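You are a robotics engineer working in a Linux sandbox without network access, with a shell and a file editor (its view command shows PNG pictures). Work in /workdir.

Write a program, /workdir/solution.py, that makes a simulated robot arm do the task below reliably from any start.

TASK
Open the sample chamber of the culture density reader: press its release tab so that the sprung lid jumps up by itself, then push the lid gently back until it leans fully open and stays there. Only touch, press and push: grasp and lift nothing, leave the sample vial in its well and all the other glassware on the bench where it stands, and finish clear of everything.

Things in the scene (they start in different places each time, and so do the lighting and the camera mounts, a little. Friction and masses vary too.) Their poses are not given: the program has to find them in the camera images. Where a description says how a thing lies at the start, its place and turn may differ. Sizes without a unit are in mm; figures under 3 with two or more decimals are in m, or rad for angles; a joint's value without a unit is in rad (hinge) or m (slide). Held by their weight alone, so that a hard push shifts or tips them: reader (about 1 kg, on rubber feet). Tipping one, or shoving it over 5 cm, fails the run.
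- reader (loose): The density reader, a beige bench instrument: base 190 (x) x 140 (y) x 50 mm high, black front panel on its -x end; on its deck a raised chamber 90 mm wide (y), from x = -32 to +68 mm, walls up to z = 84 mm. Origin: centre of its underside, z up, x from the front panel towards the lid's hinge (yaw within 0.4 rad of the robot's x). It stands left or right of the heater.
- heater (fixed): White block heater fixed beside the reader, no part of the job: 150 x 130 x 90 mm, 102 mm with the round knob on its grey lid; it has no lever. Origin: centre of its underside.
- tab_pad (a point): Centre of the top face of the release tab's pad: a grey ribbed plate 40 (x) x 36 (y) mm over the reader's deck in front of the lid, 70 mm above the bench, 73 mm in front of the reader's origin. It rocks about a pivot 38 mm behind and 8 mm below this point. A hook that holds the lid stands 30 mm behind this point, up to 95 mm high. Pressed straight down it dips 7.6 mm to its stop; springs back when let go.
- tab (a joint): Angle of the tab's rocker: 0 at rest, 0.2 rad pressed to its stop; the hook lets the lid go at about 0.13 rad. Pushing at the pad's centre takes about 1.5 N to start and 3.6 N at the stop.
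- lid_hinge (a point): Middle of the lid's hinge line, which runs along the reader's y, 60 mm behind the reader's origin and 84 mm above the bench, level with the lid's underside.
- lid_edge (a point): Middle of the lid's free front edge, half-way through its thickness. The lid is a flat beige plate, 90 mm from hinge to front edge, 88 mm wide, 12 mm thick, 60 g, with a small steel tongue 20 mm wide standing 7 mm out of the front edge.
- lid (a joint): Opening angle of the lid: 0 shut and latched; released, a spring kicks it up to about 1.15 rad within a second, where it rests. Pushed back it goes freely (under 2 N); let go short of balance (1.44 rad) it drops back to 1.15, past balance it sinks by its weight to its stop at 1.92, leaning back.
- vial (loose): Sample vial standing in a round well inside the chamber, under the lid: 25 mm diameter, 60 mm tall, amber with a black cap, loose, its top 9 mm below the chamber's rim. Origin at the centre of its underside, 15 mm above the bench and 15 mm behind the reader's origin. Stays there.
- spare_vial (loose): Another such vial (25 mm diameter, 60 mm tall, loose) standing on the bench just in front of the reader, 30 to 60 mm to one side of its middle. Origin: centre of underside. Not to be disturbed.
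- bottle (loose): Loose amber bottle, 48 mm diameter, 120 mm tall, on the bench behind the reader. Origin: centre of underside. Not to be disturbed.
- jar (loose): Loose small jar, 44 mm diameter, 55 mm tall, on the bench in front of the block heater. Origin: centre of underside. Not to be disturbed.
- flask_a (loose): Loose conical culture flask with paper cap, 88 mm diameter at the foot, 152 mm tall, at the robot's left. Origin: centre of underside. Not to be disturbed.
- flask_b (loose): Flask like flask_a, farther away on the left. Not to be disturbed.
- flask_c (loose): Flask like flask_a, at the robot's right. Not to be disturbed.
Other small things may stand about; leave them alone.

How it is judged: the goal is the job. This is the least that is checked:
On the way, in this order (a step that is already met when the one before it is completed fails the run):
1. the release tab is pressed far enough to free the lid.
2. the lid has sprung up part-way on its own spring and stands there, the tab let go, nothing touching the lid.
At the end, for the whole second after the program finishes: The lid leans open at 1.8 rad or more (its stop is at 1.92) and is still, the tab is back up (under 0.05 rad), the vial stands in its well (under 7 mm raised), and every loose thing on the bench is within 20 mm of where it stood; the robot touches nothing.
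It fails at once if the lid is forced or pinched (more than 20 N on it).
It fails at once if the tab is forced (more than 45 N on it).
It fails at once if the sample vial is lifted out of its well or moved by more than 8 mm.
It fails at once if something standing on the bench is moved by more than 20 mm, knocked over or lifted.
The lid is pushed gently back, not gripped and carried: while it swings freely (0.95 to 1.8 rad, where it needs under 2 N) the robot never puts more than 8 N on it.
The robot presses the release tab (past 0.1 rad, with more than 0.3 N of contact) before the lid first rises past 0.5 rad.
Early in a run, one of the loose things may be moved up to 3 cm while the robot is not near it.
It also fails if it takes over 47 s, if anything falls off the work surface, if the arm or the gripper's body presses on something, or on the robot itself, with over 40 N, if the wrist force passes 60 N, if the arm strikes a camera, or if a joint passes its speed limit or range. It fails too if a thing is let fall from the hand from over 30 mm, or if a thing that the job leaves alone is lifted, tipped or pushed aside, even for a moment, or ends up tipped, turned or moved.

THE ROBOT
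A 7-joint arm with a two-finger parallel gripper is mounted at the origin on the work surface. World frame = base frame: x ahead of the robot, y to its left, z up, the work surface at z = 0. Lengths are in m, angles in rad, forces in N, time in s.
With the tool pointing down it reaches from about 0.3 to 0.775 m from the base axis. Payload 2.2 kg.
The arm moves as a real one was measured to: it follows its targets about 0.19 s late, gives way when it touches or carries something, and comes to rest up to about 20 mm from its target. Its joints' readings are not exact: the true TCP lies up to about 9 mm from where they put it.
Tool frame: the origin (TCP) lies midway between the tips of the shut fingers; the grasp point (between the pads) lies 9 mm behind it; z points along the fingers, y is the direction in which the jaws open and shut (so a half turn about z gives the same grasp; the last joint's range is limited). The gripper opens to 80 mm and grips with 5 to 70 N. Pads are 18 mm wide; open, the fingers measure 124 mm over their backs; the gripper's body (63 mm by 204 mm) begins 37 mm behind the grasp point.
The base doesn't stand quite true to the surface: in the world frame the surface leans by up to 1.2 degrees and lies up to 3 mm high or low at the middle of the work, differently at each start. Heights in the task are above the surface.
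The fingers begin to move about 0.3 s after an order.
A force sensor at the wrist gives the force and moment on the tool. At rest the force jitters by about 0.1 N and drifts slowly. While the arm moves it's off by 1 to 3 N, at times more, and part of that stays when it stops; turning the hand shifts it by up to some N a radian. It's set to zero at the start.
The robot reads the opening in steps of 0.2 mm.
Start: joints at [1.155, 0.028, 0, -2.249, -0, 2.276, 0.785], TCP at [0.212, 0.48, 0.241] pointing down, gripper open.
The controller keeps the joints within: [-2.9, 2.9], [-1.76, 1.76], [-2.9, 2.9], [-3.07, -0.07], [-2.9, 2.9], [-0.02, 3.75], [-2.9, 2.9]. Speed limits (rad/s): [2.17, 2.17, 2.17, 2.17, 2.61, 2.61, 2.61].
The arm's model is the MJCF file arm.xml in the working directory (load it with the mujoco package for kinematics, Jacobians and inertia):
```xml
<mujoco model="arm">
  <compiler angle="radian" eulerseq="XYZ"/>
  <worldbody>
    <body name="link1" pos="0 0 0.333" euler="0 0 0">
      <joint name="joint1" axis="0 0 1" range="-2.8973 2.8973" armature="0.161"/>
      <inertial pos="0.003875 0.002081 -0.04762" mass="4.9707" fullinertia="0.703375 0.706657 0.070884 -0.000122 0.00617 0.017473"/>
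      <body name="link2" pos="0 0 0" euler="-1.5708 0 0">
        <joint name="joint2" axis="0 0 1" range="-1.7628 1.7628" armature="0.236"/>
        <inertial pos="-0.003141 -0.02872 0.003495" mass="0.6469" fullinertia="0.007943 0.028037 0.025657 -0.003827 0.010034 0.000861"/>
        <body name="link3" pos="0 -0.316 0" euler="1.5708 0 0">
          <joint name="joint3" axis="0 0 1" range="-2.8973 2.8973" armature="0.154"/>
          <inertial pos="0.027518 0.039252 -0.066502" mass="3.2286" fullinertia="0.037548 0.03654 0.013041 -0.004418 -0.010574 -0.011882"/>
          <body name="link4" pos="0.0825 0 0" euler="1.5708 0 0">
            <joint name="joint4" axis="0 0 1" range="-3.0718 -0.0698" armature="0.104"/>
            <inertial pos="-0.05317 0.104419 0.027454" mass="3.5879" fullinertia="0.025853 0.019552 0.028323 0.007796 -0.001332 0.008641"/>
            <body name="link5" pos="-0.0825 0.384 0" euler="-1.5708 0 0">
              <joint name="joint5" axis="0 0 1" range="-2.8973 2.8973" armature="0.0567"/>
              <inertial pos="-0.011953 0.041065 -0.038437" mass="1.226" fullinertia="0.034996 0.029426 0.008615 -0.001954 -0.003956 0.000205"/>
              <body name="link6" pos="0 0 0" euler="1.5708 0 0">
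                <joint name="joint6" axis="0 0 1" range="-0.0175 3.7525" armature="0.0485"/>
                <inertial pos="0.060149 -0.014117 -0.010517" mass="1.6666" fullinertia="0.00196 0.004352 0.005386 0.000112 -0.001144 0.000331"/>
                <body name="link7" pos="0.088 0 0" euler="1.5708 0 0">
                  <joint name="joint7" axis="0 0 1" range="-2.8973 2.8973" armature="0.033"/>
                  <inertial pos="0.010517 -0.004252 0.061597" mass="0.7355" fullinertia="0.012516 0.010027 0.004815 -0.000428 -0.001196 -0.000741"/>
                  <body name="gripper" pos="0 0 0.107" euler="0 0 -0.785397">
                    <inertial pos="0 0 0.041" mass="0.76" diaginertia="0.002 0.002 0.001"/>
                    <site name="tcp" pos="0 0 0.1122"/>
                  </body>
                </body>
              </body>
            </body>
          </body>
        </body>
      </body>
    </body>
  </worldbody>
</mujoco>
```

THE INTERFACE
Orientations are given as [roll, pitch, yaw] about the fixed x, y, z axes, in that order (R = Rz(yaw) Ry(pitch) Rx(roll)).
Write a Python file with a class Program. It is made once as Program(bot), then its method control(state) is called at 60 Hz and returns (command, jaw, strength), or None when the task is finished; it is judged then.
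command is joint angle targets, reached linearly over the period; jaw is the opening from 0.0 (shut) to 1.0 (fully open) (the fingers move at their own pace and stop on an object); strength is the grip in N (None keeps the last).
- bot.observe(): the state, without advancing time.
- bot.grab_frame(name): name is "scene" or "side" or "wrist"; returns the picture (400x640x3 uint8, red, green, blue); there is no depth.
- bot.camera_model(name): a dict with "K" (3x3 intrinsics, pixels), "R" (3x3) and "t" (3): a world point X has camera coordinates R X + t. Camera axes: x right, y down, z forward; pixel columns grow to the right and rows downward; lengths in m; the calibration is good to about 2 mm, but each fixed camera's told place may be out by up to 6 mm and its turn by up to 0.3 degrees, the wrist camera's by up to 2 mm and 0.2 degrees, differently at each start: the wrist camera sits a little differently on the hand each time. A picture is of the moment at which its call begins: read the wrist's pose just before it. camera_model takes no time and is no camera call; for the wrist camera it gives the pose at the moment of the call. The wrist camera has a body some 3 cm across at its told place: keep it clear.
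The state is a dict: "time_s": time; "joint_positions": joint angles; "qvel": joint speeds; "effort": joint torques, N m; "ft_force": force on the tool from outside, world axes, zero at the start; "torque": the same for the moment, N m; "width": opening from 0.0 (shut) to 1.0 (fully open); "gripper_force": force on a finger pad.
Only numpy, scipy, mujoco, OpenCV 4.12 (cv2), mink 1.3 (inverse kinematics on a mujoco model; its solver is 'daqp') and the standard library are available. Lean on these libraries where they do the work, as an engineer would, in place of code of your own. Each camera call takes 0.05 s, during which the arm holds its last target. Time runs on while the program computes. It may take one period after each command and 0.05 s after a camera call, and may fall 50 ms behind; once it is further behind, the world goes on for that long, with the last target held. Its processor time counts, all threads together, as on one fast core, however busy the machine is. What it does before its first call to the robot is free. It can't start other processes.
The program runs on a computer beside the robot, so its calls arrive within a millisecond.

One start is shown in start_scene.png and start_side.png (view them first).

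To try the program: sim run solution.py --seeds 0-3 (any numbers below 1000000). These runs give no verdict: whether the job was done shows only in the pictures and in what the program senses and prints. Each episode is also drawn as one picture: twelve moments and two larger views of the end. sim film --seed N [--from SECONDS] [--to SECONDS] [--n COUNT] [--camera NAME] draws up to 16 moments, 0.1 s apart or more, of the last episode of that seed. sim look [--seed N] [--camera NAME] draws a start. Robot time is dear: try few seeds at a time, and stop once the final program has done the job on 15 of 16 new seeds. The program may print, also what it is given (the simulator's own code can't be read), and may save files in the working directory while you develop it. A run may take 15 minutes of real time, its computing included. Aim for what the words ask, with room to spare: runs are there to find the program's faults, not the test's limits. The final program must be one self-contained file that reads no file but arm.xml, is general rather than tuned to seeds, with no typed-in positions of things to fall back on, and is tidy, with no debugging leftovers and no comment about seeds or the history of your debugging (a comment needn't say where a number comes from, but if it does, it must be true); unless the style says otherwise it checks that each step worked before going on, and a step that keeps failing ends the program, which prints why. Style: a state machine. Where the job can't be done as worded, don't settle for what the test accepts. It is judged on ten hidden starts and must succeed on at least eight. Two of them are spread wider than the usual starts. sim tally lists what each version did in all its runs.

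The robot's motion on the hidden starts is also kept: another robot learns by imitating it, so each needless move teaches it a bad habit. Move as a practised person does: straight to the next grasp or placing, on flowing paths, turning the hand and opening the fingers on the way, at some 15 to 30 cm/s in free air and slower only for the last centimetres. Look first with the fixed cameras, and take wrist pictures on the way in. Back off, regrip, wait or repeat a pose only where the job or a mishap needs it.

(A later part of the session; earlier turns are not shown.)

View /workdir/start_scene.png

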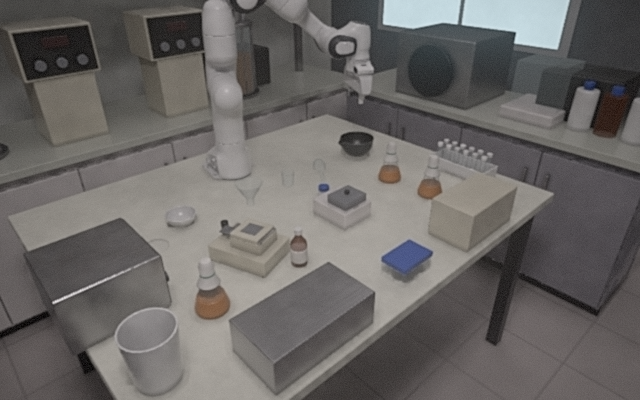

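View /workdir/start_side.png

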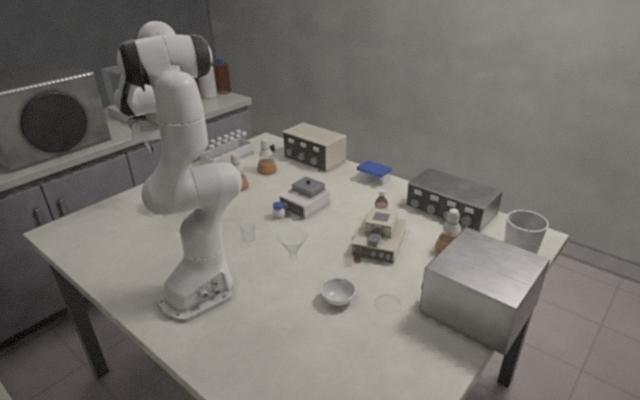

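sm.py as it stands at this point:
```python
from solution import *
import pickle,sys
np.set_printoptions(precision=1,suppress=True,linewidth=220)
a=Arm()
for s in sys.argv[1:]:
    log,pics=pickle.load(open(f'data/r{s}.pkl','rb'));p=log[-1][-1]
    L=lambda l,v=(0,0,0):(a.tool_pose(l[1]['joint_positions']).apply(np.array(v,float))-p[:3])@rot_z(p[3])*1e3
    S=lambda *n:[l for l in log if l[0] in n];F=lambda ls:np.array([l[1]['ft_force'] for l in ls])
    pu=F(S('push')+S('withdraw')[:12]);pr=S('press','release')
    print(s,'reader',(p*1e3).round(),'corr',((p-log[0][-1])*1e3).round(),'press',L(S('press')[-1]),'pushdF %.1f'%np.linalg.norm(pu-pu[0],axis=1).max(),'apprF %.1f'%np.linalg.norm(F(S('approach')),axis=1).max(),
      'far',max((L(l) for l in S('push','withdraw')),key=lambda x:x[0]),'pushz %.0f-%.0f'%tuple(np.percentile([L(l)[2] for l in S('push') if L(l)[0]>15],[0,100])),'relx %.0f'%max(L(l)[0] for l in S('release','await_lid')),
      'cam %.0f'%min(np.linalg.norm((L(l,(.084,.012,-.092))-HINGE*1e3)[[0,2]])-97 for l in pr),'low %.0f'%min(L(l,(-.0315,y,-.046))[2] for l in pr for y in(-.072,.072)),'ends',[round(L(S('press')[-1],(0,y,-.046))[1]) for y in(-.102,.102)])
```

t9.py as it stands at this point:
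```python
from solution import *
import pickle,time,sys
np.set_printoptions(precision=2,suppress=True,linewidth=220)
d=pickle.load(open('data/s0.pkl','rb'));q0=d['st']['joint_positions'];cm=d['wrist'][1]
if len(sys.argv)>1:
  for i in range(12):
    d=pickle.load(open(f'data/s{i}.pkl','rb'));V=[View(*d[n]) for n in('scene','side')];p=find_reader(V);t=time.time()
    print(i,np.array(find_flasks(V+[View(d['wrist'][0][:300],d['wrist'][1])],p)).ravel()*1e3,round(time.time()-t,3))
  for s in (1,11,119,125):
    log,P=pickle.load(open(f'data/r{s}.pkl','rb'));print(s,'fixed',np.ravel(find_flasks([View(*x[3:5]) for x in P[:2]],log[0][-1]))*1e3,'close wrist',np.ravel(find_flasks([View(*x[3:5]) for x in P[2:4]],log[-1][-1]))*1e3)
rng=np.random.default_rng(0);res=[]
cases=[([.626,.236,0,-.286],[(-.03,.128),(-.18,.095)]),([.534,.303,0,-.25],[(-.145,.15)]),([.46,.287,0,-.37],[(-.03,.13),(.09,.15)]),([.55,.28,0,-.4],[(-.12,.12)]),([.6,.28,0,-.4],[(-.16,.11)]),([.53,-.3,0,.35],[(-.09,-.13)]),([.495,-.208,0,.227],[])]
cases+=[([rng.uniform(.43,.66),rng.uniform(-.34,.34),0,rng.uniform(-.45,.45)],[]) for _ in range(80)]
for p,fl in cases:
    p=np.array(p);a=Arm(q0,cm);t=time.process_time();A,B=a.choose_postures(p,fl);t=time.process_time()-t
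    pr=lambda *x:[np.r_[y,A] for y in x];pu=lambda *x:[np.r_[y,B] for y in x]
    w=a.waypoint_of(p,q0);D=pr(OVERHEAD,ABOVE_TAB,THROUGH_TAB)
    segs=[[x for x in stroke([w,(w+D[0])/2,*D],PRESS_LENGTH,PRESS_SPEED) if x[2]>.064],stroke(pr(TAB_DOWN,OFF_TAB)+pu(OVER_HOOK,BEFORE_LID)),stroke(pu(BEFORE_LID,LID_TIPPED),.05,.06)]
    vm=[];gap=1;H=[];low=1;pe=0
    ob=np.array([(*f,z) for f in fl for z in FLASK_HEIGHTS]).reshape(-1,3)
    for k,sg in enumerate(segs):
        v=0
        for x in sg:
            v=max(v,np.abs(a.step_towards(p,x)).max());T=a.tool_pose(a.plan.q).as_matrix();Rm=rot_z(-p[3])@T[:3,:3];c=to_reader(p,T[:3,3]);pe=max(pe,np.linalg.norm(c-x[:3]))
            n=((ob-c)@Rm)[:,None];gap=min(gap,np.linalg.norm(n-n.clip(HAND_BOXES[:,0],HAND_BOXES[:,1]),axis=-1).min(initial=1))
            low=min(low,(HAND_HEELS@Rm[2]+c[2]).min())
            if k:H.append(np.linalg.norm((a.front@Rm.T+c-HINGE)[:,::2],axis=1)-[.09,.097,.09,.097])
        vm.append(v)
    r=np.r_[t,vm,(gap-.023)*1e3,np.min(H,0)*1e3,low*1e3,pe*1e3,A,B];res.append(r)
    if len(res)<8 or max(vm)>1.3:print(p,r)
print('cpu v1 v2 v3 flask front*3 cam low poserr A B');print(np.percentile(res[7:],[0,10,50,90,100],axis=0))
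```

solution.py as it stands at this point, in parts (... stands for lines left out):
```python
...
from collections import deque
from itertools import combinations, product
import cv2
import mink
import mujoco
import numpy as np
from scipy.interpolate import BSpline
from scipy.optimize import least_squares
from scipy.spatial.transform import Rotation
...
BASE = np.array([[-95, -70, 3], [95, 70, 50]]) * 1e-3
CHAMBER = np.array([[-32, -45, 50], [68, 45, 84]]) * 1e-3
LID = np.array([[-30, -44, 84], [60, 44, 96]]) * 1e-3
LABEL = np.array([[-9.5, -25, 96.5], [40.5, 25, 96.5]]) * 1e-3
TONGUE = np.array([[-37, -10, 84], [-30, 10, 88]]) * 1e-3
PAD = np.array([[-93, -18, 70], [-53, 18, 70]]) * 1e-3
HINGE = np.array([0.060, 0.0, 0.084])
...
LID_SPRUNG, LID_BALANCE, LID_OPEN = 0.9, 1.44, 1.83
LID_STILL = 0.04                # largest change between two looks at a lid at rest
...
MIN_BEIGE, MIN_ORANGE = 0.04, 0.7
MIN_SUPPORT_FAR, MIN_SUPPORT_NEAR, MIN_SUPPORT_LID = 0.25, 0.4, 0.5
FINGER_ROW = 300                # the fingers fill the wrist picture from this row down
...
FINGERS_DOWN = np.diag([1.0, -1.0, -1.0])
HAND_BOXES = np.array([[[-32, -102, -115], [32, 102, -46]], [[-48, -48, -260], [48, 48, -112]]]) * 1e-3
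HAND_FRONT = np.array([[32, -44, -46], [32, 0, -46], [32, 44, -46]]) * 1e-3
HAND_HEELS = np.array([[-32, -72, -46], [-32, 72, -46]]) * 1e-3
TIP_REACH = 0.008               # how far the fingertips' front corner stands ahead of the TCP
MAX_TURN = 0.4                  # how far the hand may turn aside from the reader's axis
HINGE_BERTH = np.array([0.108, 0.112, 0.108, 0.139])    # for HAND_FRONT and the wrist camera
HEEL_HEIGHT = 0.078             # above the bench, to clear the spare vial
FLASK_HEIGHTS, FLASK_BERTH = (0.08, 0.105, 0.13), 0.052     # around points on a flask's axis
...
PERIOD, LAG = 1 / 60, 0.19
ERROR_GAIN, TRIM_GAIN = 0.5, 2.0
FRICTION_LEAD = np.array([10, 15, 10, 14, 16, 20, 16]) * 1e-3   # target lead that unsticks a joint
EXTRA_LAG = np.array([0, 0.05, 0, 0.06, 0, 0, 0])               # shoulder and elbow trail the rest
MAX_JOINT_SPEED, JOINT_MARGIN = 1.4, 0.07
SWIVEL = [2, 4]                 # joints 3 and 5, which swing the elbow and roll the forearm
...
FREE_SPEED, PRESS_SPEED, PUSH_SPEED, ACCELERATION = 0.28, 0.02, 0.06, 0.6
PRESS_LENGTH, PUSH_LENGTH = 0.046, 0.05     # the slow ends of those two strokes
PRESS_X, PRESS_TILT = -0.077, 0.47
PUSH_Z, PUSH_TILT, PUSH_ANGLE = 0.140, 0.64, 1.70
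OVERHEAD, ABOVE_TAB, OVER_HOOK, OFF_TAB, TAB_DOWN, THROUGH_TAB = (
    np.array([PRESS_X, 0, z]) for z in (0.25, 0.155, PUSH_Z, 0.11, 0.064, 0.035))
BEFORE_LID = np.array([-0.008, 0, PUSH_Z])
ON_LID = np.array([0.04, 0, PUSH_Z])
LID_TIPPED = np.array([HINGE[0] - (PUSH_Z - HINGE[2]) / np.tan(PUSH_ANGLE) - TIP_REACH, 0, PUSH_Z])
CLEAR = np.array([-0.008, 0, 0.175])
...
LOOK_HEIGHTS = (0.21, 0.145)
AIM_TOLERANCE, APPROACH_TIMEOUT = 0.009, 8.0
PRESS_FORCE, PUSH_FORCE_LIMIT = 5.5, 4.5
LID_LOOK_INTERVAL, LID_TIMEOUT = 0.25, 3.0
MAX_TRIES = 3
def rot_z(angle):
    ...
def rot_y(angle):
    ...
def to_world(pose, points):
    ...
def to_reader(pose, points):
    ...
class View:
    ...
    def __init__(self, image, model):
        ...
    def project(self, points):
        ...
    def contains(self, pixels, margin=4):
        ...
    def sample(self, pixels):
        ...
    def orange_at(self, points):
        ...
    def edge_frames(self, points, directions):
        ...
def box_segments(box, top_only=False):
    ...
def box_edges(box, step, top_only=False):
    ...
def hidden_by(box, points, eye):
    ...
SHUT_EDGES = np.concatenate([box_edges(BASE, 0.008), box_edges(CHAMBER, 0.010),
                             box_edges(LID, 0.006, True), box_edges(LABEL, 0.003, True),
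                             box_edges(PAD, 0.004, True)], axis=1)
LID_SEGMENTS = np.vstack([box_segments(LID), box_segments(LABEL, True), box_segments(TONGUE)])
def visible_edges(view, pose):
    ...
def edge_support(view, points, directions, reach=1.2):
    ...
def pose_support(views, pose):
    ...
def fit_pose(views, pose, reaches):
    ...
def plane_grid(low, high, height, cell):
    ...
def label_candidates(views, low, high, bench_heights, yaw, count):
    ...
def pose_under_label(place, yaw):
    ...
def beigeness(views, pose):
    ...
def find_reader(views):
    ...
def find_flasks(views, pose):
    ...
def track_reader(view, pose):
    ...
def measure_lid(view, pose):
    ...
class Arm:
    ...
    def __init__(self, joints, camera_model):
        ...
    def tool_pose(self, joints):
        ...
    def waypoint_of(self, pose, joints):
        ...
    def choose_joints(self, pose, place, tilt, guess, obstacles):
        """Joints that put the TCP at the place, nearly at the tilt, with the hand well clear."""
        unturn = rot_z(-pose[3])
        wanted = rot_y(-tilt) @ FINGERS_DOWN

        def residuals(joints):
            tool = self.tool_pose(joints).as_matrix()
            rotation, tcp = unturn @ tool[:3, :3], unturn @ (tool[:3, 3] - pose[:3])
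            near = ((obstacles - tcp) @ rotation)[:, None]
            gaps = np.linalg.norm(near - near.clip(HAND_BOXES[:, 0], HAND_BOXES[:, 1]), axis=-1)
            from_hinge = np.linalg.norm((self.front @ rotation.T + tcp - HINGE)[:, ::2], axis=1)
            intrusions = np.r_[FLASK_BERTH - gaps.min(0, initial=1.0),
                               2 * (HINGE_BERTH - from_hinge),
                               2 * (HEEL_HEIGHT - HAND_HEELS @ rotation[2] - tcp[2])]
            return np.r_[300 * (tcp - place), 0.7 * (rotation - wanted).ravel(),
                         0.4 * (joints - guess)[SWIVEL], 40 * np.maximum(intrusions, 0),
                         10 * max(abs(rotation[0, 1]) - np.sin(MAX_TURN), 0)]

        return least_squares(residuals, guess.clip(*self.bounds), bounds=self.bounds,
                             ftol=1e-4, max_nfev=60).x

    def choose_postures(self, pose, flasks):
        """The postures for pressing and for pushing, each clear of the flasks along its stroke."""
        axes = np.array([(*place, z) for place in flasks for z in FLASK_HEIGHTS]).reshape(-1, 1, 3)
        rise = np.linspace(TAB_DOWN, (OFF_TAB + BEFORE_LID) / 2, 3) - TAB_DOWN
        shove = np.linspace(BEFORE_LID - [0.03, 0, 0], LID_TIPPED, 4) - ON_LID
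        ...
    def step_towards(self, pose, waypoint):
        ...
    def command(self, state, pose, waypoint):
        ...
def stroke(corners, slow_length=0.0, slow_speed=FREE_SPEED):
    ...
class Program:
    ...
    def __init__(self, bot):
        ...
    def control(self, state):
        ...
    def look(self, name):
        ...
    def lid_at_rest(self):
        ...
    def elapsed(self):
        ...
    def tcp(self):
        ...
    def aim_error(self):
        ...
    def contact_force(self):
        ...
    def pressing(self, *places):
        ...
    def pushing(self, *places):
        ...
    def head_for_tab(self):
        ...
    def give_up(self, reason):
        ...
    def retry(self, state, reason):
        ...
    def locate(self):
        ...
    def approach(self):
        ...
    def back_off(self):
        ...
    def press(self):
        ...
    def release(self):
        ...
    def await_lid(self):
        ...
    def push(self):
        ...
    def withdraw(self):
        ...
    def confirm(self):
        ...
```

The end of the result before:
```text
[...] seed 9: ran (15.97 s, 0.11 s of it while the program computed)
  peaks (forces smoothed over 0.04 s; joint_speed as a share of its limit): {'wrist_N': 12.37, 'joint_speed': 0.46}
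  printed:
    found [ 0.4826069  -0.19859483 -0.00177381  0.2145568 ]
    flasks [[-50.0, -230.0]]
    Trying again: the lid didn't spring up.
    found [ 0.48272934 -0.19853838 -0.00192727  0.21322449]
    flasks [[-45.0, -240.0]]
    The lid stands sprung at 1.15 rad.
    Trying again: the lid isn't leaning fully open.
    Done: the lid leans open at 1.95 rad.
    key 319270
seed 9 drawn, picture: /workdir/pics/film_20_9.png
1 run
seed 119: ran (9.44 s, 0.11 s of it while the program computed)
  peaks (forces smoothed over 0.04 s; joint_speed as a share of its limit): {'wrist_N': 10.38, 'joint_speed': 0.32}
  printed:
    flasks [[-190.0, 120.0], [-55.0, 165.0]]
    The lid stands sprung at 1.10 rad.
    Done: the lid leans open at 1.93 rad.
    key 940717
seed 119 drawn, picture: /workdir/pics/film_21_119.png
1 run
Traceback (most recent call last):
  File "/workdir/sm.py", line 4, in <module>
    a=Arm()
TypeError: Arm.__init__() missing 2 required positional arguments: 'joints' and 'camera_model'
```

```bash
cd /workdir; python - <<'E'
s=open('solution.py').read()
def R(a,b):
    global s
    assert s.count(a)==1,a
    s=s.replace(a,b)
R("10 * max(abs(rotation[0, 1]) - np.sin(MAX_TURN), 0)]","10 * max(abs(np.arctan2(rotation[0, 1], -rotation[1, 1])) - MAX_TURN, 0)]")
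R('''        return least_squares(residuals, guess.clip(*self.bounds), bounds=self.bounds,
                             ftol=1e-4, max_nfev=60).x
''','''        bounds = np.clip([guess - 1.2, guess + 1.2], *self.bounds)
        return least_squares(residuals, guess.clip(*bounds), bounds=bounds, ftol=1e-5,
                             max_nfev=120).x
''')
R("0.052 ","0.058 ")
open('solution.py','w').write(s)
s=open('t9.py').read()
R("cases+=[([rng.uniform(.43,.66),rng.uniform(-.34,.34),0,rng.uniform(-.45,.45)],[]) for _ in range(80)]","cases+=[([r*np.cos(b),r*np.sin(b),0,rng.uniform(-.45,.45)],[(rng.uniform(-.2,.05),np.sign(b)*rng.uniform(.13,.2))] if abs(b)>.35 else []) for r,b in rng.uniform([.47,-.62],[.71,.62],(300,2))]")
R("len(res)<8 or max(vm)>1.3","max(vm)>1.39")
open('t9.py','w').write(s)
E
sed -i "s/^a=Arm()/d=pickle.load(open('data\/s0.pkl','rb'));a=Arm(d['st']['joint_positions'],d['wrist'][1])/" sm.py an.py
python t9.py; python sm.py 9 119
```

```bash
cd /workdir; cat solution.py; awk 'length>100' solution.py
```

```text
[ 0.43 -0.21  0.   -0.33] [ 0.05  1.4   0.65  0.28 65.06 20.74 15.01 23.29 46.01 88.83  3.58 -0.02 -0.04 -0.45  0.05 -0.08 -0.02 -0.03 -0.64  0.08 -0.13]
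[ 0.47 -0.08  0.    0.25] [  0.05   1.4    0.59   0.26 977.    18.04  14.82  25.67  45.15  83.64   1.69  -0.06  -0.11  -0.45   0.14  -0.22  -0.07  -0.09  -0.65   0.23  -0.38]
[ 0.42 -0.25  0.    0.33] [ 0.05  1.4   1.29  0.21 79.57 17.46 14.89 26.11 41.94 78.1  11.57 -0.13 -0.2  -0.43  0.49 -0.39 -0.1  -0.12 -0.65  1.01 -0.55]
[ 0.46  0.12  0.   -0.2 ] [  0.05   1.1    1.4    0.49 977.    22.29  15.15  22.    39.93  81.49   1.95  -0.22  -0.17  -0.4   -1.04  -0.82   0.01   0.01  -0.59  -1.26  -0.78]
[ 0.4  -0.27  0.    0.24] [ 0.05  1.4   1.26  0.21 73.09 17.31 14.83 26.25 41.95 78.07 12.73 -0.13 -0.2  -0.43  0.45 -0.39 -0.11 -0.12 -0.66  0.94 -0.59]
[ 0.45 -0.18  0.   -0.34] [ 0.04  1.4   0.69  0.28 33.57 18.97 14.91 24.85 46.17 84.46  3.99 -0.05 -0.1  -0.45 -0.01  0.29 -0.02 -0.07 -0.61  0.    0.27]
[ 0.4  -0.28  0.    0.27] [ 0.1   1.4   1.05  0.35 42.18 22.68 15.47 21.92 41.99 85.69  4.4  -0.05 -0.1  -0.42  0.86 -0.15 -0.02 -0.02 -0.63  1.2  -0.2 ]
[ 0.42 -0.29  0.   -0.33] [ 0.05  1.4   0.58  0.28 70.39 19.43 14.94 24.48 46.74 85.78  2.34 -0.04 -0.07 -0.46  0.1  -0.14 -0.05 -0.06 -0.64  0.18 -0.23]
[ 0.43 -0.25  0.   -0.34] [ 0.05  1.4   0.61  0.28 39.96 20.3  14.99 23.7  47.29 87.32  1.44 -0.03 -0.05 -0.47  0.07 -0.1  -0.03 -0.04 -0.64  0.11 -0.16]
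cpu v1 v2 v3 flask front*3 cam low poserr A B
[[  0.02   0.64   0.41   0.15  19.85  16.54  14.53  16.79  39.35  75.61   0.03  -0.25  -0.29  -0.55  -1.04  -0.88  -0.11  -0.12  -0.67  -1.26  -1.06]
 [  0.02   0.7    0.5    0.23  34.7   19.15  14.78  18.18  41.95  80.71   0.03  -0.06  -0.12  -0.47  -0.4   -0.17  -0.05  -0.07  -0.64  -0.61  -0.24]
 [  0.03   0.85   0.57   0.29 977.    22.01  15.01  22.07  44.4   86.84   0.09  -0.    -0.01  -0.45  -0.02  -0.    -0.    -0.    -0.63  -0.01  -0.  ]
 [  0.05   1.17   0.91   0.34 977.    25.52  15.05  24.7   47.4   89.9    0.44   0.07   0.13  -0.42   0.31   0.16   0.07   0.09  -0.6    0.53   0.25]
 [  0.1    1.4    1.4    0.49 977.    26.66  15.47  26.76  52.97  92.57  12.73   0.41   0.19  -0.33   0.86   1.15   0.12   0.12  -0.48   1.2    1.22]]
9 reader [ 493. -210.    4.  226.] corr [-12. -34.   6.  11.] press [-76.5   1.1  65.9] pushdF 1.9 apprF 2.6 far [ 57.9   1.4 139.2] pushz 139-142 relx -10 cam 46 low 82 ends [94, -107]
119 reader [ 626.  235.    7. -288.] corr [5. 8. 0. 4.] press [-78.4   1.2  63. ] pushdF 1.5 apprF 2.5 far [ 58.3  -0.5 140.3] pushz 139-141 relx -8 cam 42 low 84 ends [98, -105]
```

```text
"""Open the density reader's sample chamber: press the release tab, then push the lid back.

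The fixed cameras find the reader by fitting a box model to the pictures' edges; the wrist camera
corrects that pose on the way in. The shut fingers do both the press and the push. The hand leans
back all the while, which keeps its body and its camera out of the lid's swing, and leans or turns
away from any flask that stands close.

States: locate > approach > press > release > await_lid > push > withdraw > confirm.
A step that fails its check is tried again; the third failure ends the program with the reason.
"""
from collections import deque
from itertools import combinations, product

import cv2
import mink
import mujoco
import numpy as np
from scipy.interpolate import BSpline
from scipy.optimize import least_squares
from scipy.spatial.transform import Rotation

# The reader's shape in its own frame: boxes as (low corner, high corner).
BASE = np.array([[-95, -70, 3], [95, 70, 50]]) * 1e-3
CHAMBER = np.array([[-32, -45, 50], [68, 45, 84]]) * 1e-3
LID = np.array([[-30, -44, 84], [60, 44, 96]]) * 1e-3
LABEL = np.array([[-9.5, -25, 96.5], [40.5, 25, 96.5]]) * 1e-3
TONGUE = np.array([[-37, -10, 84], [-30, 10, 88]]) * 1e-3
PAD = np.array([[-93, -18, 70], [-53, 18, 70]]) * 1e-3
HINGE = np.array([0.060, 0.0, 0.084])

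# Lid angles from which it counts as sprung, past balance and fully open.
LID_SPRUNG, LID_BALANCE, LID_OPEN = 0.9, 1.44, 1.83
LID_STILL = 0.04                # largest change between two looks at a lid at rest

# What a colour or a fit must score to be believed.
MIN_BEIGE, MIN_ORANGE = 0.04, 0.7
MIN_SUPPORT_FAR, MIN_SUPPORT_NEAR, MIN_SUPPORT_LID = 0.25, 0.4, 0.5
FINGER_ROW = 300                # the fingers fill the wrist picture from this row down

# The hand in the tool frame, and what it has to keep clear of.
FINGERS_DOWN = np.diag([1.0, -1.0, -1.0])
HAND_BOXES = np.array([[[-32, -102, -115], [32, 102, -46]], [[-48, -48, -260], [48, 48, -112]]]) * 1e-3
HAND_FRONT = np.array([[32, -44, -46], [32, 0, -46], [32, 44, -46]]) * 1e-3
HAND_HEELS = np.array([[-32, -72, -46], [-32, 72, -46]]) * 1e-3
TIP_REACH = 0.008               # how far the fingertips' front corner stands ahead of the TCP
MAX_TURN = 0.4                  # how far the hand may turn aside from the reader's axis
HINGE_BERTH = np.array([0.108, 0.112, 0.108, 0.139])    # for HAND_FRONT and the wrist camera
HEEL_HEIGHT = 0.078             # above the bench, to clear the spare vial
FLASK_HEIGHTS, FLASK_BERTH = (0.08, 0.105, 0.13), 0.058     # around points on a flask's axis

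# The arm.
PERIOD, LAG = 1 / 60, 0.19
ERROR_GAIN, TRIM_GAIN = 0.5, 2.0
FRICTION_LEAD = np.array([10, 15, 10, 14, 16, 20, 16]) * 1e-3   # target lead that unsticks a joint
EXTRA_LAG = np.array([0, 0.05, 0, 0.06, 0, 0, 0])               # shoulder and elbow trail the rest
MAX_JOINT_SPEED, JOINT_MARGIN = 1.4, 0.07
SWIVEL = [2, 4]                 # joints 3 and 5, which swing the elbow and roll the forearm

# The strokes: places of the TCP in the reader's frame, and how far the hand tilts back.
FREE_SPEED, PRESS_SPEED, PUSH_SPEED, ACCELERATION = 0.28, 0.02, 0.06, 0.6
PRESS_LENGTH, PUSH_LENGTH = 0.046, 0.05     # the slow ends of those two strokes
PRESS_X, PRESS_TILT = -0.077, 0.47
PUSH_Z, PUSH_TILT, PUSH_ANGLE = 0.140, 0.64, 1.70
OVERHEAD, ABOVE_TAB, OVER_HOOK, OFF_TAB, TAB_DOWN, THROUGH_TAB = (
    np.array([PRESS_X, 0, z]) for z in (0.25, 0.155, PUSH_Z, 0.11, 0.064, 0.035))
BEFORE_LID = np.array([-0.008, 0, PUSH_Z])
ON_LID = np.array([0.04, 0, PUSH_Z])
LID_TIPPED = np.array([HINGE[0] - (PUSH_Z - HINGE[2]) / np.tan(PUSH_ANGLE) - TIP_REACH, 0, PUSH_Z])
CLEAR = np.array([-0.008, 0, 0.175])

# The checks.
LOOK_HEIGHTS = (0.21, 0.145)
AIM_TOLERANCE, APPROACH_TIMEOUT = 0.009, 8.0
PRESS_FORCE, PUSH_FORCE_LIMIT = 5.5, 4.5
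LID_LOOK_INTERVAL, LID_TIMEOUT = 0.25, 3.0
MAX_TRIES = 3


# ---------------------------------------------------------------- vision

def rot_z(angle):
    return Rotation.from_euler("z", angle).as_matrix()


def rot_y(angle):
    return Rotation.from_euler("y", angle).as_matrix()


def to_world(pose, points):
    """Reader-frame points in the world; a pose is (x, y, z, yaw)."""
    return points @ rot_z(pose[3]).T + pose[:3]


def to_reader(pose, points):
    return (points - pose[:3]) @ rot_z(pose[3])


class View:
    """One calibrated picture, kept as two channels: log brightness and yellowness."""

    def __init__(self, image, model):
        self.K, self.R, self.t = (np.asarray(model[k], float) for k in "KRt")
        self.eye = -self.R.T @ self.t
        logs = cv2.log(cv2.GaussianBlur(image.astype(np.float32), (0, 0), 0.8) + 8)
        self.channels = cv2.transform(logs, np.array([[1 / 3, 1 / 3, 1 / 3], [1.5, 1.5, -3]]))

    def project(self, points):
        p = (points @ self.R.T + self.t) @ self.K.T
        return p[..., :2] / np.maximum(p[..., 2:], 1e-3)

    def contains(self, pixels, margin=4):
        size = np.array(self.channels.shape[1::-1])
        return np.all((pixels > margin) & (pixels < size - margin), axis=-1)

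    def sample(self, pixels):
        return cv2.remap(self.channels, pixels.astype(np.float32), None, cv2.INTER_LINEAR,
                         borderMode=cv2.BORDER_REPLICATE)

    def orange_at(self, points):
        pixels = self.project(points)
        return (self.sample(pixels)[..., 1] > MIN_ORANGE) & self.contains(pixels, -20)

    def edge_frames(self, points, directions):
        """Pixels of edge points and the edges' unit normals in the picture."""
        pixels = self.project(points)
        along = self.project(points + 1e-3 * directions) - pixels
        along /= np.linalg.norm(along, axis=-1, keepdims=True) + 1e-9
        return pixels, along[..., ::-1] * [1, -1]


def box_segments(box, top_only=False):
    """A box's edges, each as its two end points."""
    corners = np.array(list(product(box[:, 0], box[:, 1], box[1:, 2] if top_only else box[:, 2])))
    return np.array([(a, b) for a, b in combinations(corners, 2) if np.count_nonzero(a - b) == 1])


def box_edges(box, step, top_only=False):
    """Points along a box's edges, and the edge direction at each."""
    points, directions = [], []
    for a, b in box_segments(box, top_only):
        length = np.linalg.norm(b - a)
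        points.append(np.linspace(a, b, int(length / step) + 2)[1:-1])
        directions.append(np.broadcast_to((b - a) / length, points[-1].shape))
    return np.array([np.vstack(points), np.vstack(directions)])


def hidden_by(box, points, eye):
    """Whether the box lies between each point and the eye."""
    inner = box + [[5e-4], [-5e-4]]
    hits = (inner[:, None] - points) / (eye - points + 1e-12)
    return np.maximum(hits.min(0).max(1), 0) < hits.max(0).min(1)


SHUT_EDGES = np.concatenate([box_edges(BASE, 0.008), box_edges(CHAMBER, 0.010),
                             box_edges(LID, 0.006, True), box_edges(LABEL, 0.003, True),
                             box_edges(PAD, 0.004, True)], axis=1)
LID_SEGMENTS = np.vstack([box_segments(LID), box_segments(LABEL, True), box_segments(TONGUE)])


def visible_edges(view, pose):
    """The shut reader's edge points that the view shows, with directions (reader frame)."""
    points = SHUT_EDGES[0]
    eye = to_reader(pose, view.eye)
    seen = view.contains(view.project(to_world(pose, points)))
    for box in (BASE, CHAMBER, LID):
        seen &= ~hidden_by(box, points, eye)
    return SHUT_EDGES[:, seen]


def edge_support(view, points, directions, reach=1.2):
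    """How clearly (0 to 1) the picture has an edge of that direction at each world point."""
    pixels, normals = view.edge_frames(points, directions)
    along = normals[:, ::-1] * [1, -1]
    s = view.sample(pixels + reach * np.array([normals, -normals, along, -along]))
    contrast = np.linalg.norm(s[0] - s[1], axis=-1) - np.linalg.norm(s[2] - s[3], axis=-1)
    return np.tanh(contrast / 0.1)


def pose_support(views, pose):
    scores = []
    for view in views:
        points, directions = visible_edges(view, pose)
        if len(points) < 50:
            return 0.0
        scores.append(edge_support(view, to_world(pose, points),
                                   directions @ rot_z(pose[3]).T).mean())
    return float(np.mean(scores))


def fit_pose(views, pose, reaches):
    """Pull the model's edges on to the pictures' edges, searching `reaches` pixels in turn."""
    pose = np.array(pose, float)
    for reach in reaches:
        rows, gaps, weights = [], [], []
        offsets = np.arange(-reach - 1, reach + 1.01, 0.25)
        for view in views:
            points, directions = visible_edges(view, pose)
            if len(points) < 50:
                return pose
            pixels, normals = view.edge_frames(to_world(pose, points),
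                                               directions @ rot_z(pose[3]).T)
            profile = view.sample(pixels[:, None] + offsets[:, None] * normals[:, None])
            contrast = np.linalg.norm(profile[:, 8:] - profile[:, :-8], axis=-1)
            contrast *= np.exp(-0.3 * (offsets[4:-4] / reach) ** 2)
            gaps.append(offsets[4:-4][contrast.argmax(1)])
            weights.append(np.tanh(contrast.max(1) / 0.15) ** 2)
            shifts = [view.project(to_world(pose + d, points)) - pixels for d in 1e-4 * np.eye(4)]
            rows.append((np.array(shifts) * normals).sum(-1).T / 1e-4)
        rows, gaps, weights = np.vstack(rows), np.hstack(gaps), np.hstack(weights)
        step = np.zeros(4)
        for scale in (0.6, 0.4, 0.25):
            w = np.sqrt(weights / (1 + ((gaps - rows @ step) / (scale * reach)) ** 2))
            step = np.linalg.lstsq(rows * w[:, None], gaps * w, rcond=None)[0]
        pose += step
    return pose


def plane_grid(low, high, height, cell):
    axes = np.arange(low[0], high[0], cell), np.arange(low[1], high[1], cell), [height]
    return np.stack(np.meshgrid(*axes, indexing="ij"), -1)[:, :, 0]


def label_candidates(views, low, high, bench_heights, yaw, count):
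    """The places within a world rectangle that look most like the lid's grey label on beige."""
    cell, half = 0.004, 9
    local = np.moveaxis(np.mgrid[-half:half + 1, -half:half + 1], 0, -1) * cell @ rot_z(yaw)[:2, :2]
    template = np.any(np.abs(local) > (LABEL[1, :2] - LABEL[0, :2]) / 2, -1).astype(np.float32)
    template = cv2.GaussianBlur(template, (0, 0), 1.0)
    grids = [plane_grid(low, high, z + LABEL[0, 2], cell) for z in bench_heights]
    scores = np.array([sum(cv2.matchTemplate(channel, template, cv2.TM_CCOEFF_NORMED)
                           for view in views
                           for channel in cv2.split(view.sample(view.project(grid))))
                       for grid in grids])
    best, places = scores.max(0), []
    for _ in range(count):
        col, row = cv2.minMaxLoc(best)[3]
        places.append(grids[scores[:, row, col].argmax()][row + half, col + half])
        cv2.circle(best, (col, row), half, -9.0, -1)
    return places


def pose_under_label(place, yaw):
    return np.append(place - rot_z(yaw) @ LABEL.mean(0), yaw)


def beigeness(views, pose):
    """How much yellower the reader's deck is than the bench around it."""
    deck = to_world(pose, plane_grid(BASE[0], BASE[1], BASE[1, 2], 0.01))
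    bench = to_world(pose, plane_grid((-0.3, -0.3), (0.2, 0.3), 0.0, 0.02))
    return np.mean([np.median(view.sample(view.project(deck))[..., 1])
                    - np.median(view.sample(view.project(bench))[..., 1]) for view in views])


def find_reader(views):
    """Search the bench within the arm's reach; returns the reader's pose, or None."""
    best, best_support = None, MIN_SUPPORT_FAR
    for place in label_candidates(views, (0.25, -0.58), (0.82, 0.58),
                                  np.linspace(-0.012, 0.012, 7), 0.0, 5):
        if beigeness(views, pose_under_label(place, 0.0)) < MIN_BEIGE:
            continue
        for yaw in np.linspace(-0.45, 0.45, 7):
            pose = fit_pose(views, pose_under_label(place, yaw), (4, 3, 2, 2))
            support = pose_support(views, pose)
            if support > best_support:
                best, best_support = pose, support
    return best


def find_flasks(views, pose):
    """Places (x, y in the reader's frame) of the flasks near it, told by their orange culture."""
    cell = 0.005
    grid = plane_grid((-0.32, -0.26), (0.16, 0.26), 0.0, cell)
    centres = to_world(pose, grid.reshape(-1, 3))
    shares = []
    for view in views:
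        toward = (view.eye - centres) * [1, 1, 0]
        toward /= np.linalg.norm(toward, axis=1, keepdims=True)
        near_side = toward @ rot_z(np.linspace(-1.5, 1.5, 7)[:, None])
        foot, wall, outside = (
            view.orange_at(centres + radius * near_side + [0, 0, z]).mean(0).reshape(grid.shape[:2])
            for radius, z in ((0.038, 0.008), (0.033, 0.028), (0.054, 0.0)))
        shares.append((foot + wall) / 2 - outside)
    score = np.sum(shares, 0) * (np.max(shares, 0) > 0.6)
    places = []
    while len(places) < 3 and score.max() > 0.6:
        col, row = cv2.minMaxLoc(score)[3]
        places.append(grid[row, col, :2])
        cv2.circle(score, (col, row), round(0.08 / cell), 0.0, -1)
    return places


def track_reader(view, pose):
    """Find the reader again in a wrist picture, allowing for a shift of some cm; or None."""
    label = to_world(pose, LABEL.mean(0))
    place, = label_candidates([view], label - 0.09, label + 0.09, [pose[2]], pose[3], 1)
    for guess in (pose_under_label(place, pose[3]), pose):
        fit = fit_pose([view], guess, (12, 8, 4, 2))
        if pose_support([view], fit) > MIN_SUPPORT_NEAR and abs(fit[2] - pose[2]) < 0.025:
            return fit
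    return None


def measure_lid(view, pose):
    """The lid angle whose edges best match a wrist picture, or None if none matches."""
    angles, supports = np.arange(0, 2.05, 0.025), []
    points = np.linspace(LID_SEGMENTS[:, 0], LID_SEGMENTS[:, 1], 12, axis=1)[:, 1:-1]
    directions = LID_SEGMENTS[:, 1:] - LID_SEGMENTS[:, :1]
    offsets = np.arange(-5.0, 5.1)
    hinge = to_world(pose, HINGE)
    for turn in rot_z(pose[3]) @ rot_y(angles[:, None]):
        origin = hinge - turn @ HINGE
        facing = ~hidden_by(LID, points[:, 5], (view.eye - origin) @ turn)
        pixels, normals = view.edge_frames(points[facing] @ turn.T + origin,
                                           directions[facing] @ turn.T)
        across = pixels + offsets[:, None, None, None] * normals
        profile = view.sample(across.reshape(len(offsets), -1, 2)).reshape(across.shape)
        steps = (profile[2:] - profile[:-2]) * view.contains(pixels)[..., None]
        contrast = np.median(np.linalg.norm(steps, axis=-1), axis=-1)
        clarity = (np.tanh(contrast / 0.06) * (1 - 0.02 * offsets[1:-1, None] ** 2)).max(0)
        weights = np.sqrt(np.linalg.norm(pixels[:, -1] - pixels[:, 0], axis=-1))
        supports.append(np.average(clarity, weights=weights))
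    return angles[np.argmax(supports)] if max(supports) > MIN_SUPPORT_LID else None


# ---------------------------------------------------------------- motion

class Arm:
    """Turns waypoints into joint targets, making up for friction and the arm's standing error.

    A waypoint is a place (x, y, z) in the reader's frame followed by a posture: the hand's turn,
    lean and pitch in that frame, and the angles of the two swivel joints.
    """

    def __init__(self, joints, camera_model):
        model = mujoco.MjModel.from_xml_path("arm.xml")
        self.plan, self.scratch = mink.Configuration(model, joints), mink.Configuration(model)
        self.tool = mink.FrameTask("tcp", "site", position_cost=30.0, orientation_cost=1.0)
        self.swivel = mink.PostureTask(model, cost=3.0 * np.eye(7)[SWIVEL].sum(0))
        self.limits = [mink.ConfigurationLimit(model, min_distance_from_limits=JOINT_MARGIN)]
        self.bounds = model.jnt_range.T + 1.2 * JOINT_MARGIN * np.array([[1], [-1]])
        eye = -np.transpose(camera_model["R"]) @ camera_model["t"]
        self.front = np.vstack([HAND_FRONT, self.tool_pose(joints).inverse().apply(eye)])
        self.trim, self.lead = np.zeros(7), np.zeros(7)
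        self.history = deque(maxlen=30)
        self.behind = False         # the joint speed cap has held the plan back from its waypoint

    def tool_pose(self, joints):
        self.scratch.update(joints)
        return self.scratch.get_transform_frame_to_world("tcp", "site")

    def waypoint_of(self, pose, joints):
        tool = self.tool_pose(joints)
        turned = rot_z(-pose[3]) @ tool.rotation().as_matrix() @ FINGERS_DOWN
        return np.r_[to_reader(pose, tool.translation()),
                     Rotation.from_matrix(turned).as_euler("ZXY"), joints[SWIVEL]]

    def choose_joints(self, pose, place, tilt, guess, obstacles):
        """Joints that put the TCP at the place, nearly at the tilt, with the hand well clear."""
        unturn = rot_z(-pose[3])
        wanted = rot_y(-tilt) @ FINGERS_DOWN

        def residuals(joints):
            tool = self.tool_pose(joints).as_matrix()
            rotation, tcp = unturn @ tool[:3, :3], unturn @ (tool[:3, 3] - pose[:3])
            near = ((obstacles - tcp) @ rotation)[:, None]
            gaps = np.linalg.norm(near - near.clip(HAND_BOXES[:, 0], HAND_BOXES[:, 1]), axis=-1)
            from_hinge = np.linalg.norm((self.front @ rotation.T + tcp - HINGE)[:, ::2], axis=1)
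            intrusions = np.r_[FLASK_BERTH - gaps.min(0, initial=1.0),
                               2 * (HINGE_BERTH - from_hinge),
                               2 * (HEEL_HEIGHT - HAND_HEELS @ rotation[2] - tcp[2])]
            return np.r_[300 * (tcp - place), 0.7 * (rotation - wanted).ravel(),
                         0.4 * (joints - guess)[SWIVEL], 40 * np.maximum(intrusions, 0),
                         10 * max(abs(np.arctan2(rotation[0, 1], -rotation[1, 1])) - MAX_TURN, 0)]

        bounds = np.clip([guess - 1.2, guess + 1.2], *self.bounds)
        return least_squares(residuals, guess.clip(*bounds), bounds=bounds, ftol=1e-5,
                             max_nfev=120).x

    def choose_postures(self, pose, flasks):
        """The postures for pressing and for pushing, each clear of the flasks along its stroke."""
        axes = np.array([(*place, z) for place in flasks for z in FLASK_HEIGHTS]).reshape(-1, 1, 3)
        rise = np.linspace(TAB_DOWN, (OFF_TAB + BEFORE_LID) / 2, 3) - TAB_DOWN
        shove = np.linspace(BEFORE_LID - [0.03, 0, 0], LID_TIPPED, 4) - ON_LID
        bearing = np.arctan2(pose[1], pose[0])
        elbow_up = np.array([bearing, 0.4, 0, -2.4, 0, 3.0, 0.785 + bearing - pose[3]])
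        press = self.choose_joints(pose, TAB_DOWN, PRESS_TILT, elbow_up, (axes - rise).reshape(-1, 3))
        push = self.choose_joints(pose, ON_LID, PUSH_TILT, press, (axes - shove).reshape(-1, 3))
        return self.waypoint_of(pose, press)[3:], self.waypoint_of(pose, push)[3:]

    def step_towards(self, pose, waypoint):
        """Advance the planned joints by one period; returns their speeds."""
        rotation = rot_z(pose[3]) @ Rotation.from_euler("ZXY", waypoint[3:6]).as_matrix()
        self.tool.set_target(mink.SE3.from_rotation_and_translation(
            mink.SO3.from_matrix(rotation @ FINGERS_DOWN), to_world(pose, waypoint[:3])))
        self.swivel.set_target(waypoint[6:] @ np.eye(7)[SWIVEL])
        speed = mink.solve_ik(self.plan, [self.tool, self.swivel], PERIOD, "daqp",
                              damping=0.3, limits=self.limits)
        excess = np.abs(speed).max() / MAX_JOINT_SPEED
        self.behind = excess > 1.5
        speed /= max(1.0, excess)
        self.plan.integrate_inplace(speed, PERIOD)
        return speed

    def command(self, state, pose, waypoint):
        speed = self.step_towards(pose, waypoint)
        self.lead += 0.25 * (FRICTION_LEAD * np.tanh(speed / 0.03) + EXTRA_LAG * speed - self.lead)
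        self.history.append(np.append(state["time_s"], self.plan.q))
        times, *joints = np.array(self.history).T
        due = np.array([np.interp(state["time_s"] - LAG, times, q) for q in joints])
        error = due - state["joint_positions"]
        self.trim = np.clip(self.trim + TRIM_GAIN * PERIOD * error, -0.05, 0.05)
        return self.plan.q + self.lead + self.trim + ERROR_GAIN * error


def stroke(corners, slow_length=0.0, slow_speed=FREE_SPEED):
    """Waypoints, one per period, on a curve that rounds the corners and may end slowly."""
    degree = min(len(corners) - 1, 3)
    knots = np.pad(np.linspace(0, 1, len(corners) - degree + 1), degree, mode="edge")
    curve = BSpline(knots, np.array(corners), degree)
    u = np.linspace(0, 1, 400)
    steps = np.linalg.norm(np.diff(curve(u), axis=0) * ([1] * 3 + [0.18] * 5), axis=1)
    done = np.append(0, np.cumsum(steps))
    left = done[-1] - done
    speeds = np.sqrt(np.minimum(2 * ACCELERATION * np.minimum(done, left),
                                slow_speed ** 2 + ACCELERATION * np.maximum(left - slow_length, 0)))
    speeds = np.minimum(speeds, FREE_SPEED)
    times = np.append(0, np.cumsum(2 * steps / (speeds[1:] + speeds[:-1] + 1e-9)))
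    return deque(curve(np.interp(np.arange(PERIOD, times[-1] + PERIOD, PERIOD), times, u)))


# ---------------------------------------------------------------- state machine

class Program:
    """Each state is a method, run once a period, that returns the next state (None ends)."""

    def __init__(self, bot):
        cv2.setNumThreads(1)
        self.bot, self.sensed = bot, bot.observe()
        self.arm = Arm(self.sensed["joint_positions"], bot.camera_model("wrist"))
        self.state, self.entering, self.entered_at = self.locate, True, 0.0
        self.failures = {}
        self.reader = None          # latest estimate of the reader's pose
        self.frame = None           # the pose that the arm steers by; glides to the estimate
        self.waypoint, self.path = None, deque()
        self.press_posture, self.push_posture = None, None
        self.looks, self.sighted = deque(), False
        self.forces, self.force_zero = deque(maxlen=12), np.zeros(3)
        self.lid, self.lid_seen_at = None, 0.0

    def control(self, state):
        self.sensed = state
        self.forces.append(state["ft_force"])
        following = self.state()
        if following is None:
            return None
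        state = self.bot.observe()
        self.entering = following != self.state
        if self.entering:
            self.state, self.entered_at = following, state["time_s"]
        if self.reader is None:
            return self.arm.plan.q, 1.0, None
        if self.path and not self.arm.behind:
            self.waypoint = self.path.popleft()
        self.frame += 0.12 * (self.reader - self.frame)
        return self.arm.command(state, self.frame, self.waypoint), 0.0, 20.0

    def look(self, name):
        model = self.bot.camera_model(name)
        image = self.bot.grab_frame(name)
        return View(image[:FINGER_ROW] if name == "wrist" else image, model)

    def lid_at_rest(self):
        """The lid's angle once two successive wrist pictures agree on it; until then None."""
        if self.entering:
            self.lid = None
        elif self.sensed["time_s"] < self.lid_seen_at + LID_LOOK_INTERVAL:
            return None
        before, self.lid_seen_at = self.lid, self.sensed["time_s"]
        self.lid = measure_lid(self.look("wrist"), self.reader)
        if before is None or self.lid is None or abs(self.lid - before) > LID_STILL:
            return None
        return self.lid

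    def elapsed(self):
        return self.sensed["time_s"] - self.entered_at

    def tcp(self):
        """Where the TCP is in the reader's frame."""
        tool = self.arm.tool_pose(self.sensed["joint_positions"])
        return to_reader(self.reader, tool.translation())

    def aim_error(self):
        """Level distance from the TCP to the pressing point."""
        return np.linalg.norm(self.tcp()[:2] - THROUGH_TAB[:2])

    def contact_force(self):
        return np.mean(list(self.forces)[-3:], axis=0) - self.force_zero

    def pressing(self, *places):
        return [np.r_[place, self.press_posture] for place in places]

    def pushing(self, *places):
        return [np.r_[place, self.push_posture] for place in places]

    def head_for_tab(self):
        """Plan one sweep from the present joints over the glassware and down through the tab."""
        self.frame = self.reader.copy()
        self.waypoint = self.arm.waypoint_of(self.frame, self.arm.plan.q)
        descent = self.pressing(OVERHEAD, ABOVE_TAB, THROUGH_TAB)
        midway = (self.waypoint + descent[0]) / 2
        self.path = stroke([self.waypoint, midway, *descent], PRESS_LENGTH, PRESS_SPEED)
        self.looks, self.sighted = deque(LOOK_HEIGHTS), False

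    def give_up(self, reason):
        print(f"Giving up: {reason}.")
        return None

    def retry(self, state, reason):
        """Go to `state` for another try, or end the program if this keeps going wrong."""
        self.failures[reason] = self.failures.get(reason, 0) + 1
        if self.failures[reason] >= MAX_TRIES:
            return self.give_up(reason)
        print(f"Trying again: {reason}.")
        return state

    def locate(self):
        """Find the reader with the fixed cameras, and the flasks with all three."""
        views = [self.look("scene"), self.look("side")]
        found = find_reader(views)
        if found is None:
            return self.retry(self.locate, "the fixed cameras don't show the reader")
        flasks = find_flasks(views + [self.look("wrist")], found)
        self.reader = found
        self.press_posture, self.push_posture = self.arm.choose_postures(found, flasks)
        self.head_for_tab()
        return self.approach

    def approach(self):
        """Sweep down towards the tab, correcting the reader's pose from wrist pictures."""
        if self.looks and self.tcp()[2] < self.looks[0] and self.aim_error() < 0.12:
            self.looks.popleft()
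            fit = track_reader(self.look("wrist"), self.reader)
            if fit is not None:
                self.reader, self.sighted = fit, True
            elif not self.looks and not self.sighted:
                return self.retry(self.back_off, "the wrist camera doesn't show the reader")
        if self.elapsed() > APPROACH_TIMEOUT:
            return self.retry(self.back_off, "the fingers don't get over the tab")
        if self.tcp()[2] < PAD[1, 2] + 0.012:
            if self.aim_error() < AIM_TOLERANCE:
                return self.press
            self.path.appendleft(self.waypoint)     # go no lower until the aim is good
        return self.approach

    def back_off(self):
        """After a mishap, rise well above the tab and start afresh."""
        if self.entering:
            self.path = stroke([self.waypoint, *self.pressing(OVERHEAD)])
        return self.back_off if self.path else self.locate

    def press(self):
        """Go on down slowly until the tab pushes back harder than its spring can."""
        if self.entering:
            self.force_zero = np.median(self.forces, axis=0)
        if self.path and self.contact_force()[2] < PRESS_FORCE:
            return self.press
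        return self.release

    def release(self):
        """Let the tab go and rise over its hook to a place just in front of the lid."""
        if self.entering:
            self.path = stroke([self.waypoint, *self.pressing(OFF_TAB),
                                *self.pushing(OVER_HOOK, BEFORE_LID)])
        return self.release if self.path else self.await_lid

    def await_lid(self):
        """Check that the lid has sprung up and stands by itself before touching it."""
        angle = self.lid_at_rest()
        if angle is None:
            if self.elapsed() < LID_TIMEOUT:
                return self.await_lid
            return self.give_up("the lid can't be seen at rest after the press")
        if angle < LID_SPRUNG:
            return self.retry(self.back_off, "the lid didn't spring up")
        print(f"The lid stands sprung at {angle:.2f} rad.")
        return self.push

    def push(self):
        """Push the lid's underside to well past its balance, but short of its stop."""
        if self.entering:
            self.force_zero = np.median(self.forces, axis=0)
            self.path = stroke([self.waypoint, *self.pushing(BEFORE_LID, BEFORE_LID, LID_TIPPED)],
                               PUSH_LENGTH, PUSH_SPEED)
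        if self.path and np.linalg.norm(self.contact_force()) < PUSH_FORCE_LIMIT:
            return self.push
        return self.withdraw

    def withdraw(self):
        """Draw the hand clear while the lid sinks on to its stop."""
        if self.entering:
            back = self.waypoint[:3] - [0.03, 0, 0]
            self.path = stroke([self.waypoint, *self.pushing(back, CLEAR)])
        return self.withdraw if self.path else self.confirm

    def confirm(self):
        """Finish once the lid is seen leaning fully open and still."""
        angle = self.lid_at_rest()
        if angle is not None and angle > LID_OPEN:
            print(f"Done: the lid leans open at {angle:.2f} rad.")
            return None
        if (angle is not None and angle < LID_BALANCE) or self.elapsed() > LID_TIMEOUT:
            return self.retry(self.push, "the lid isn't leaning fully open")
        return self.confirm
HAND_BOXES = np.array([[[-32, -102, -115], [32, 102, -46]], [[-48, -48, -260], [48, 48, -112]]]) * 1e-3
        press = self.choose_joints(pose, TAB_DOWN, PRESS_TILT, elbow_up, (axes - rise).reshape(-1, 3))
```

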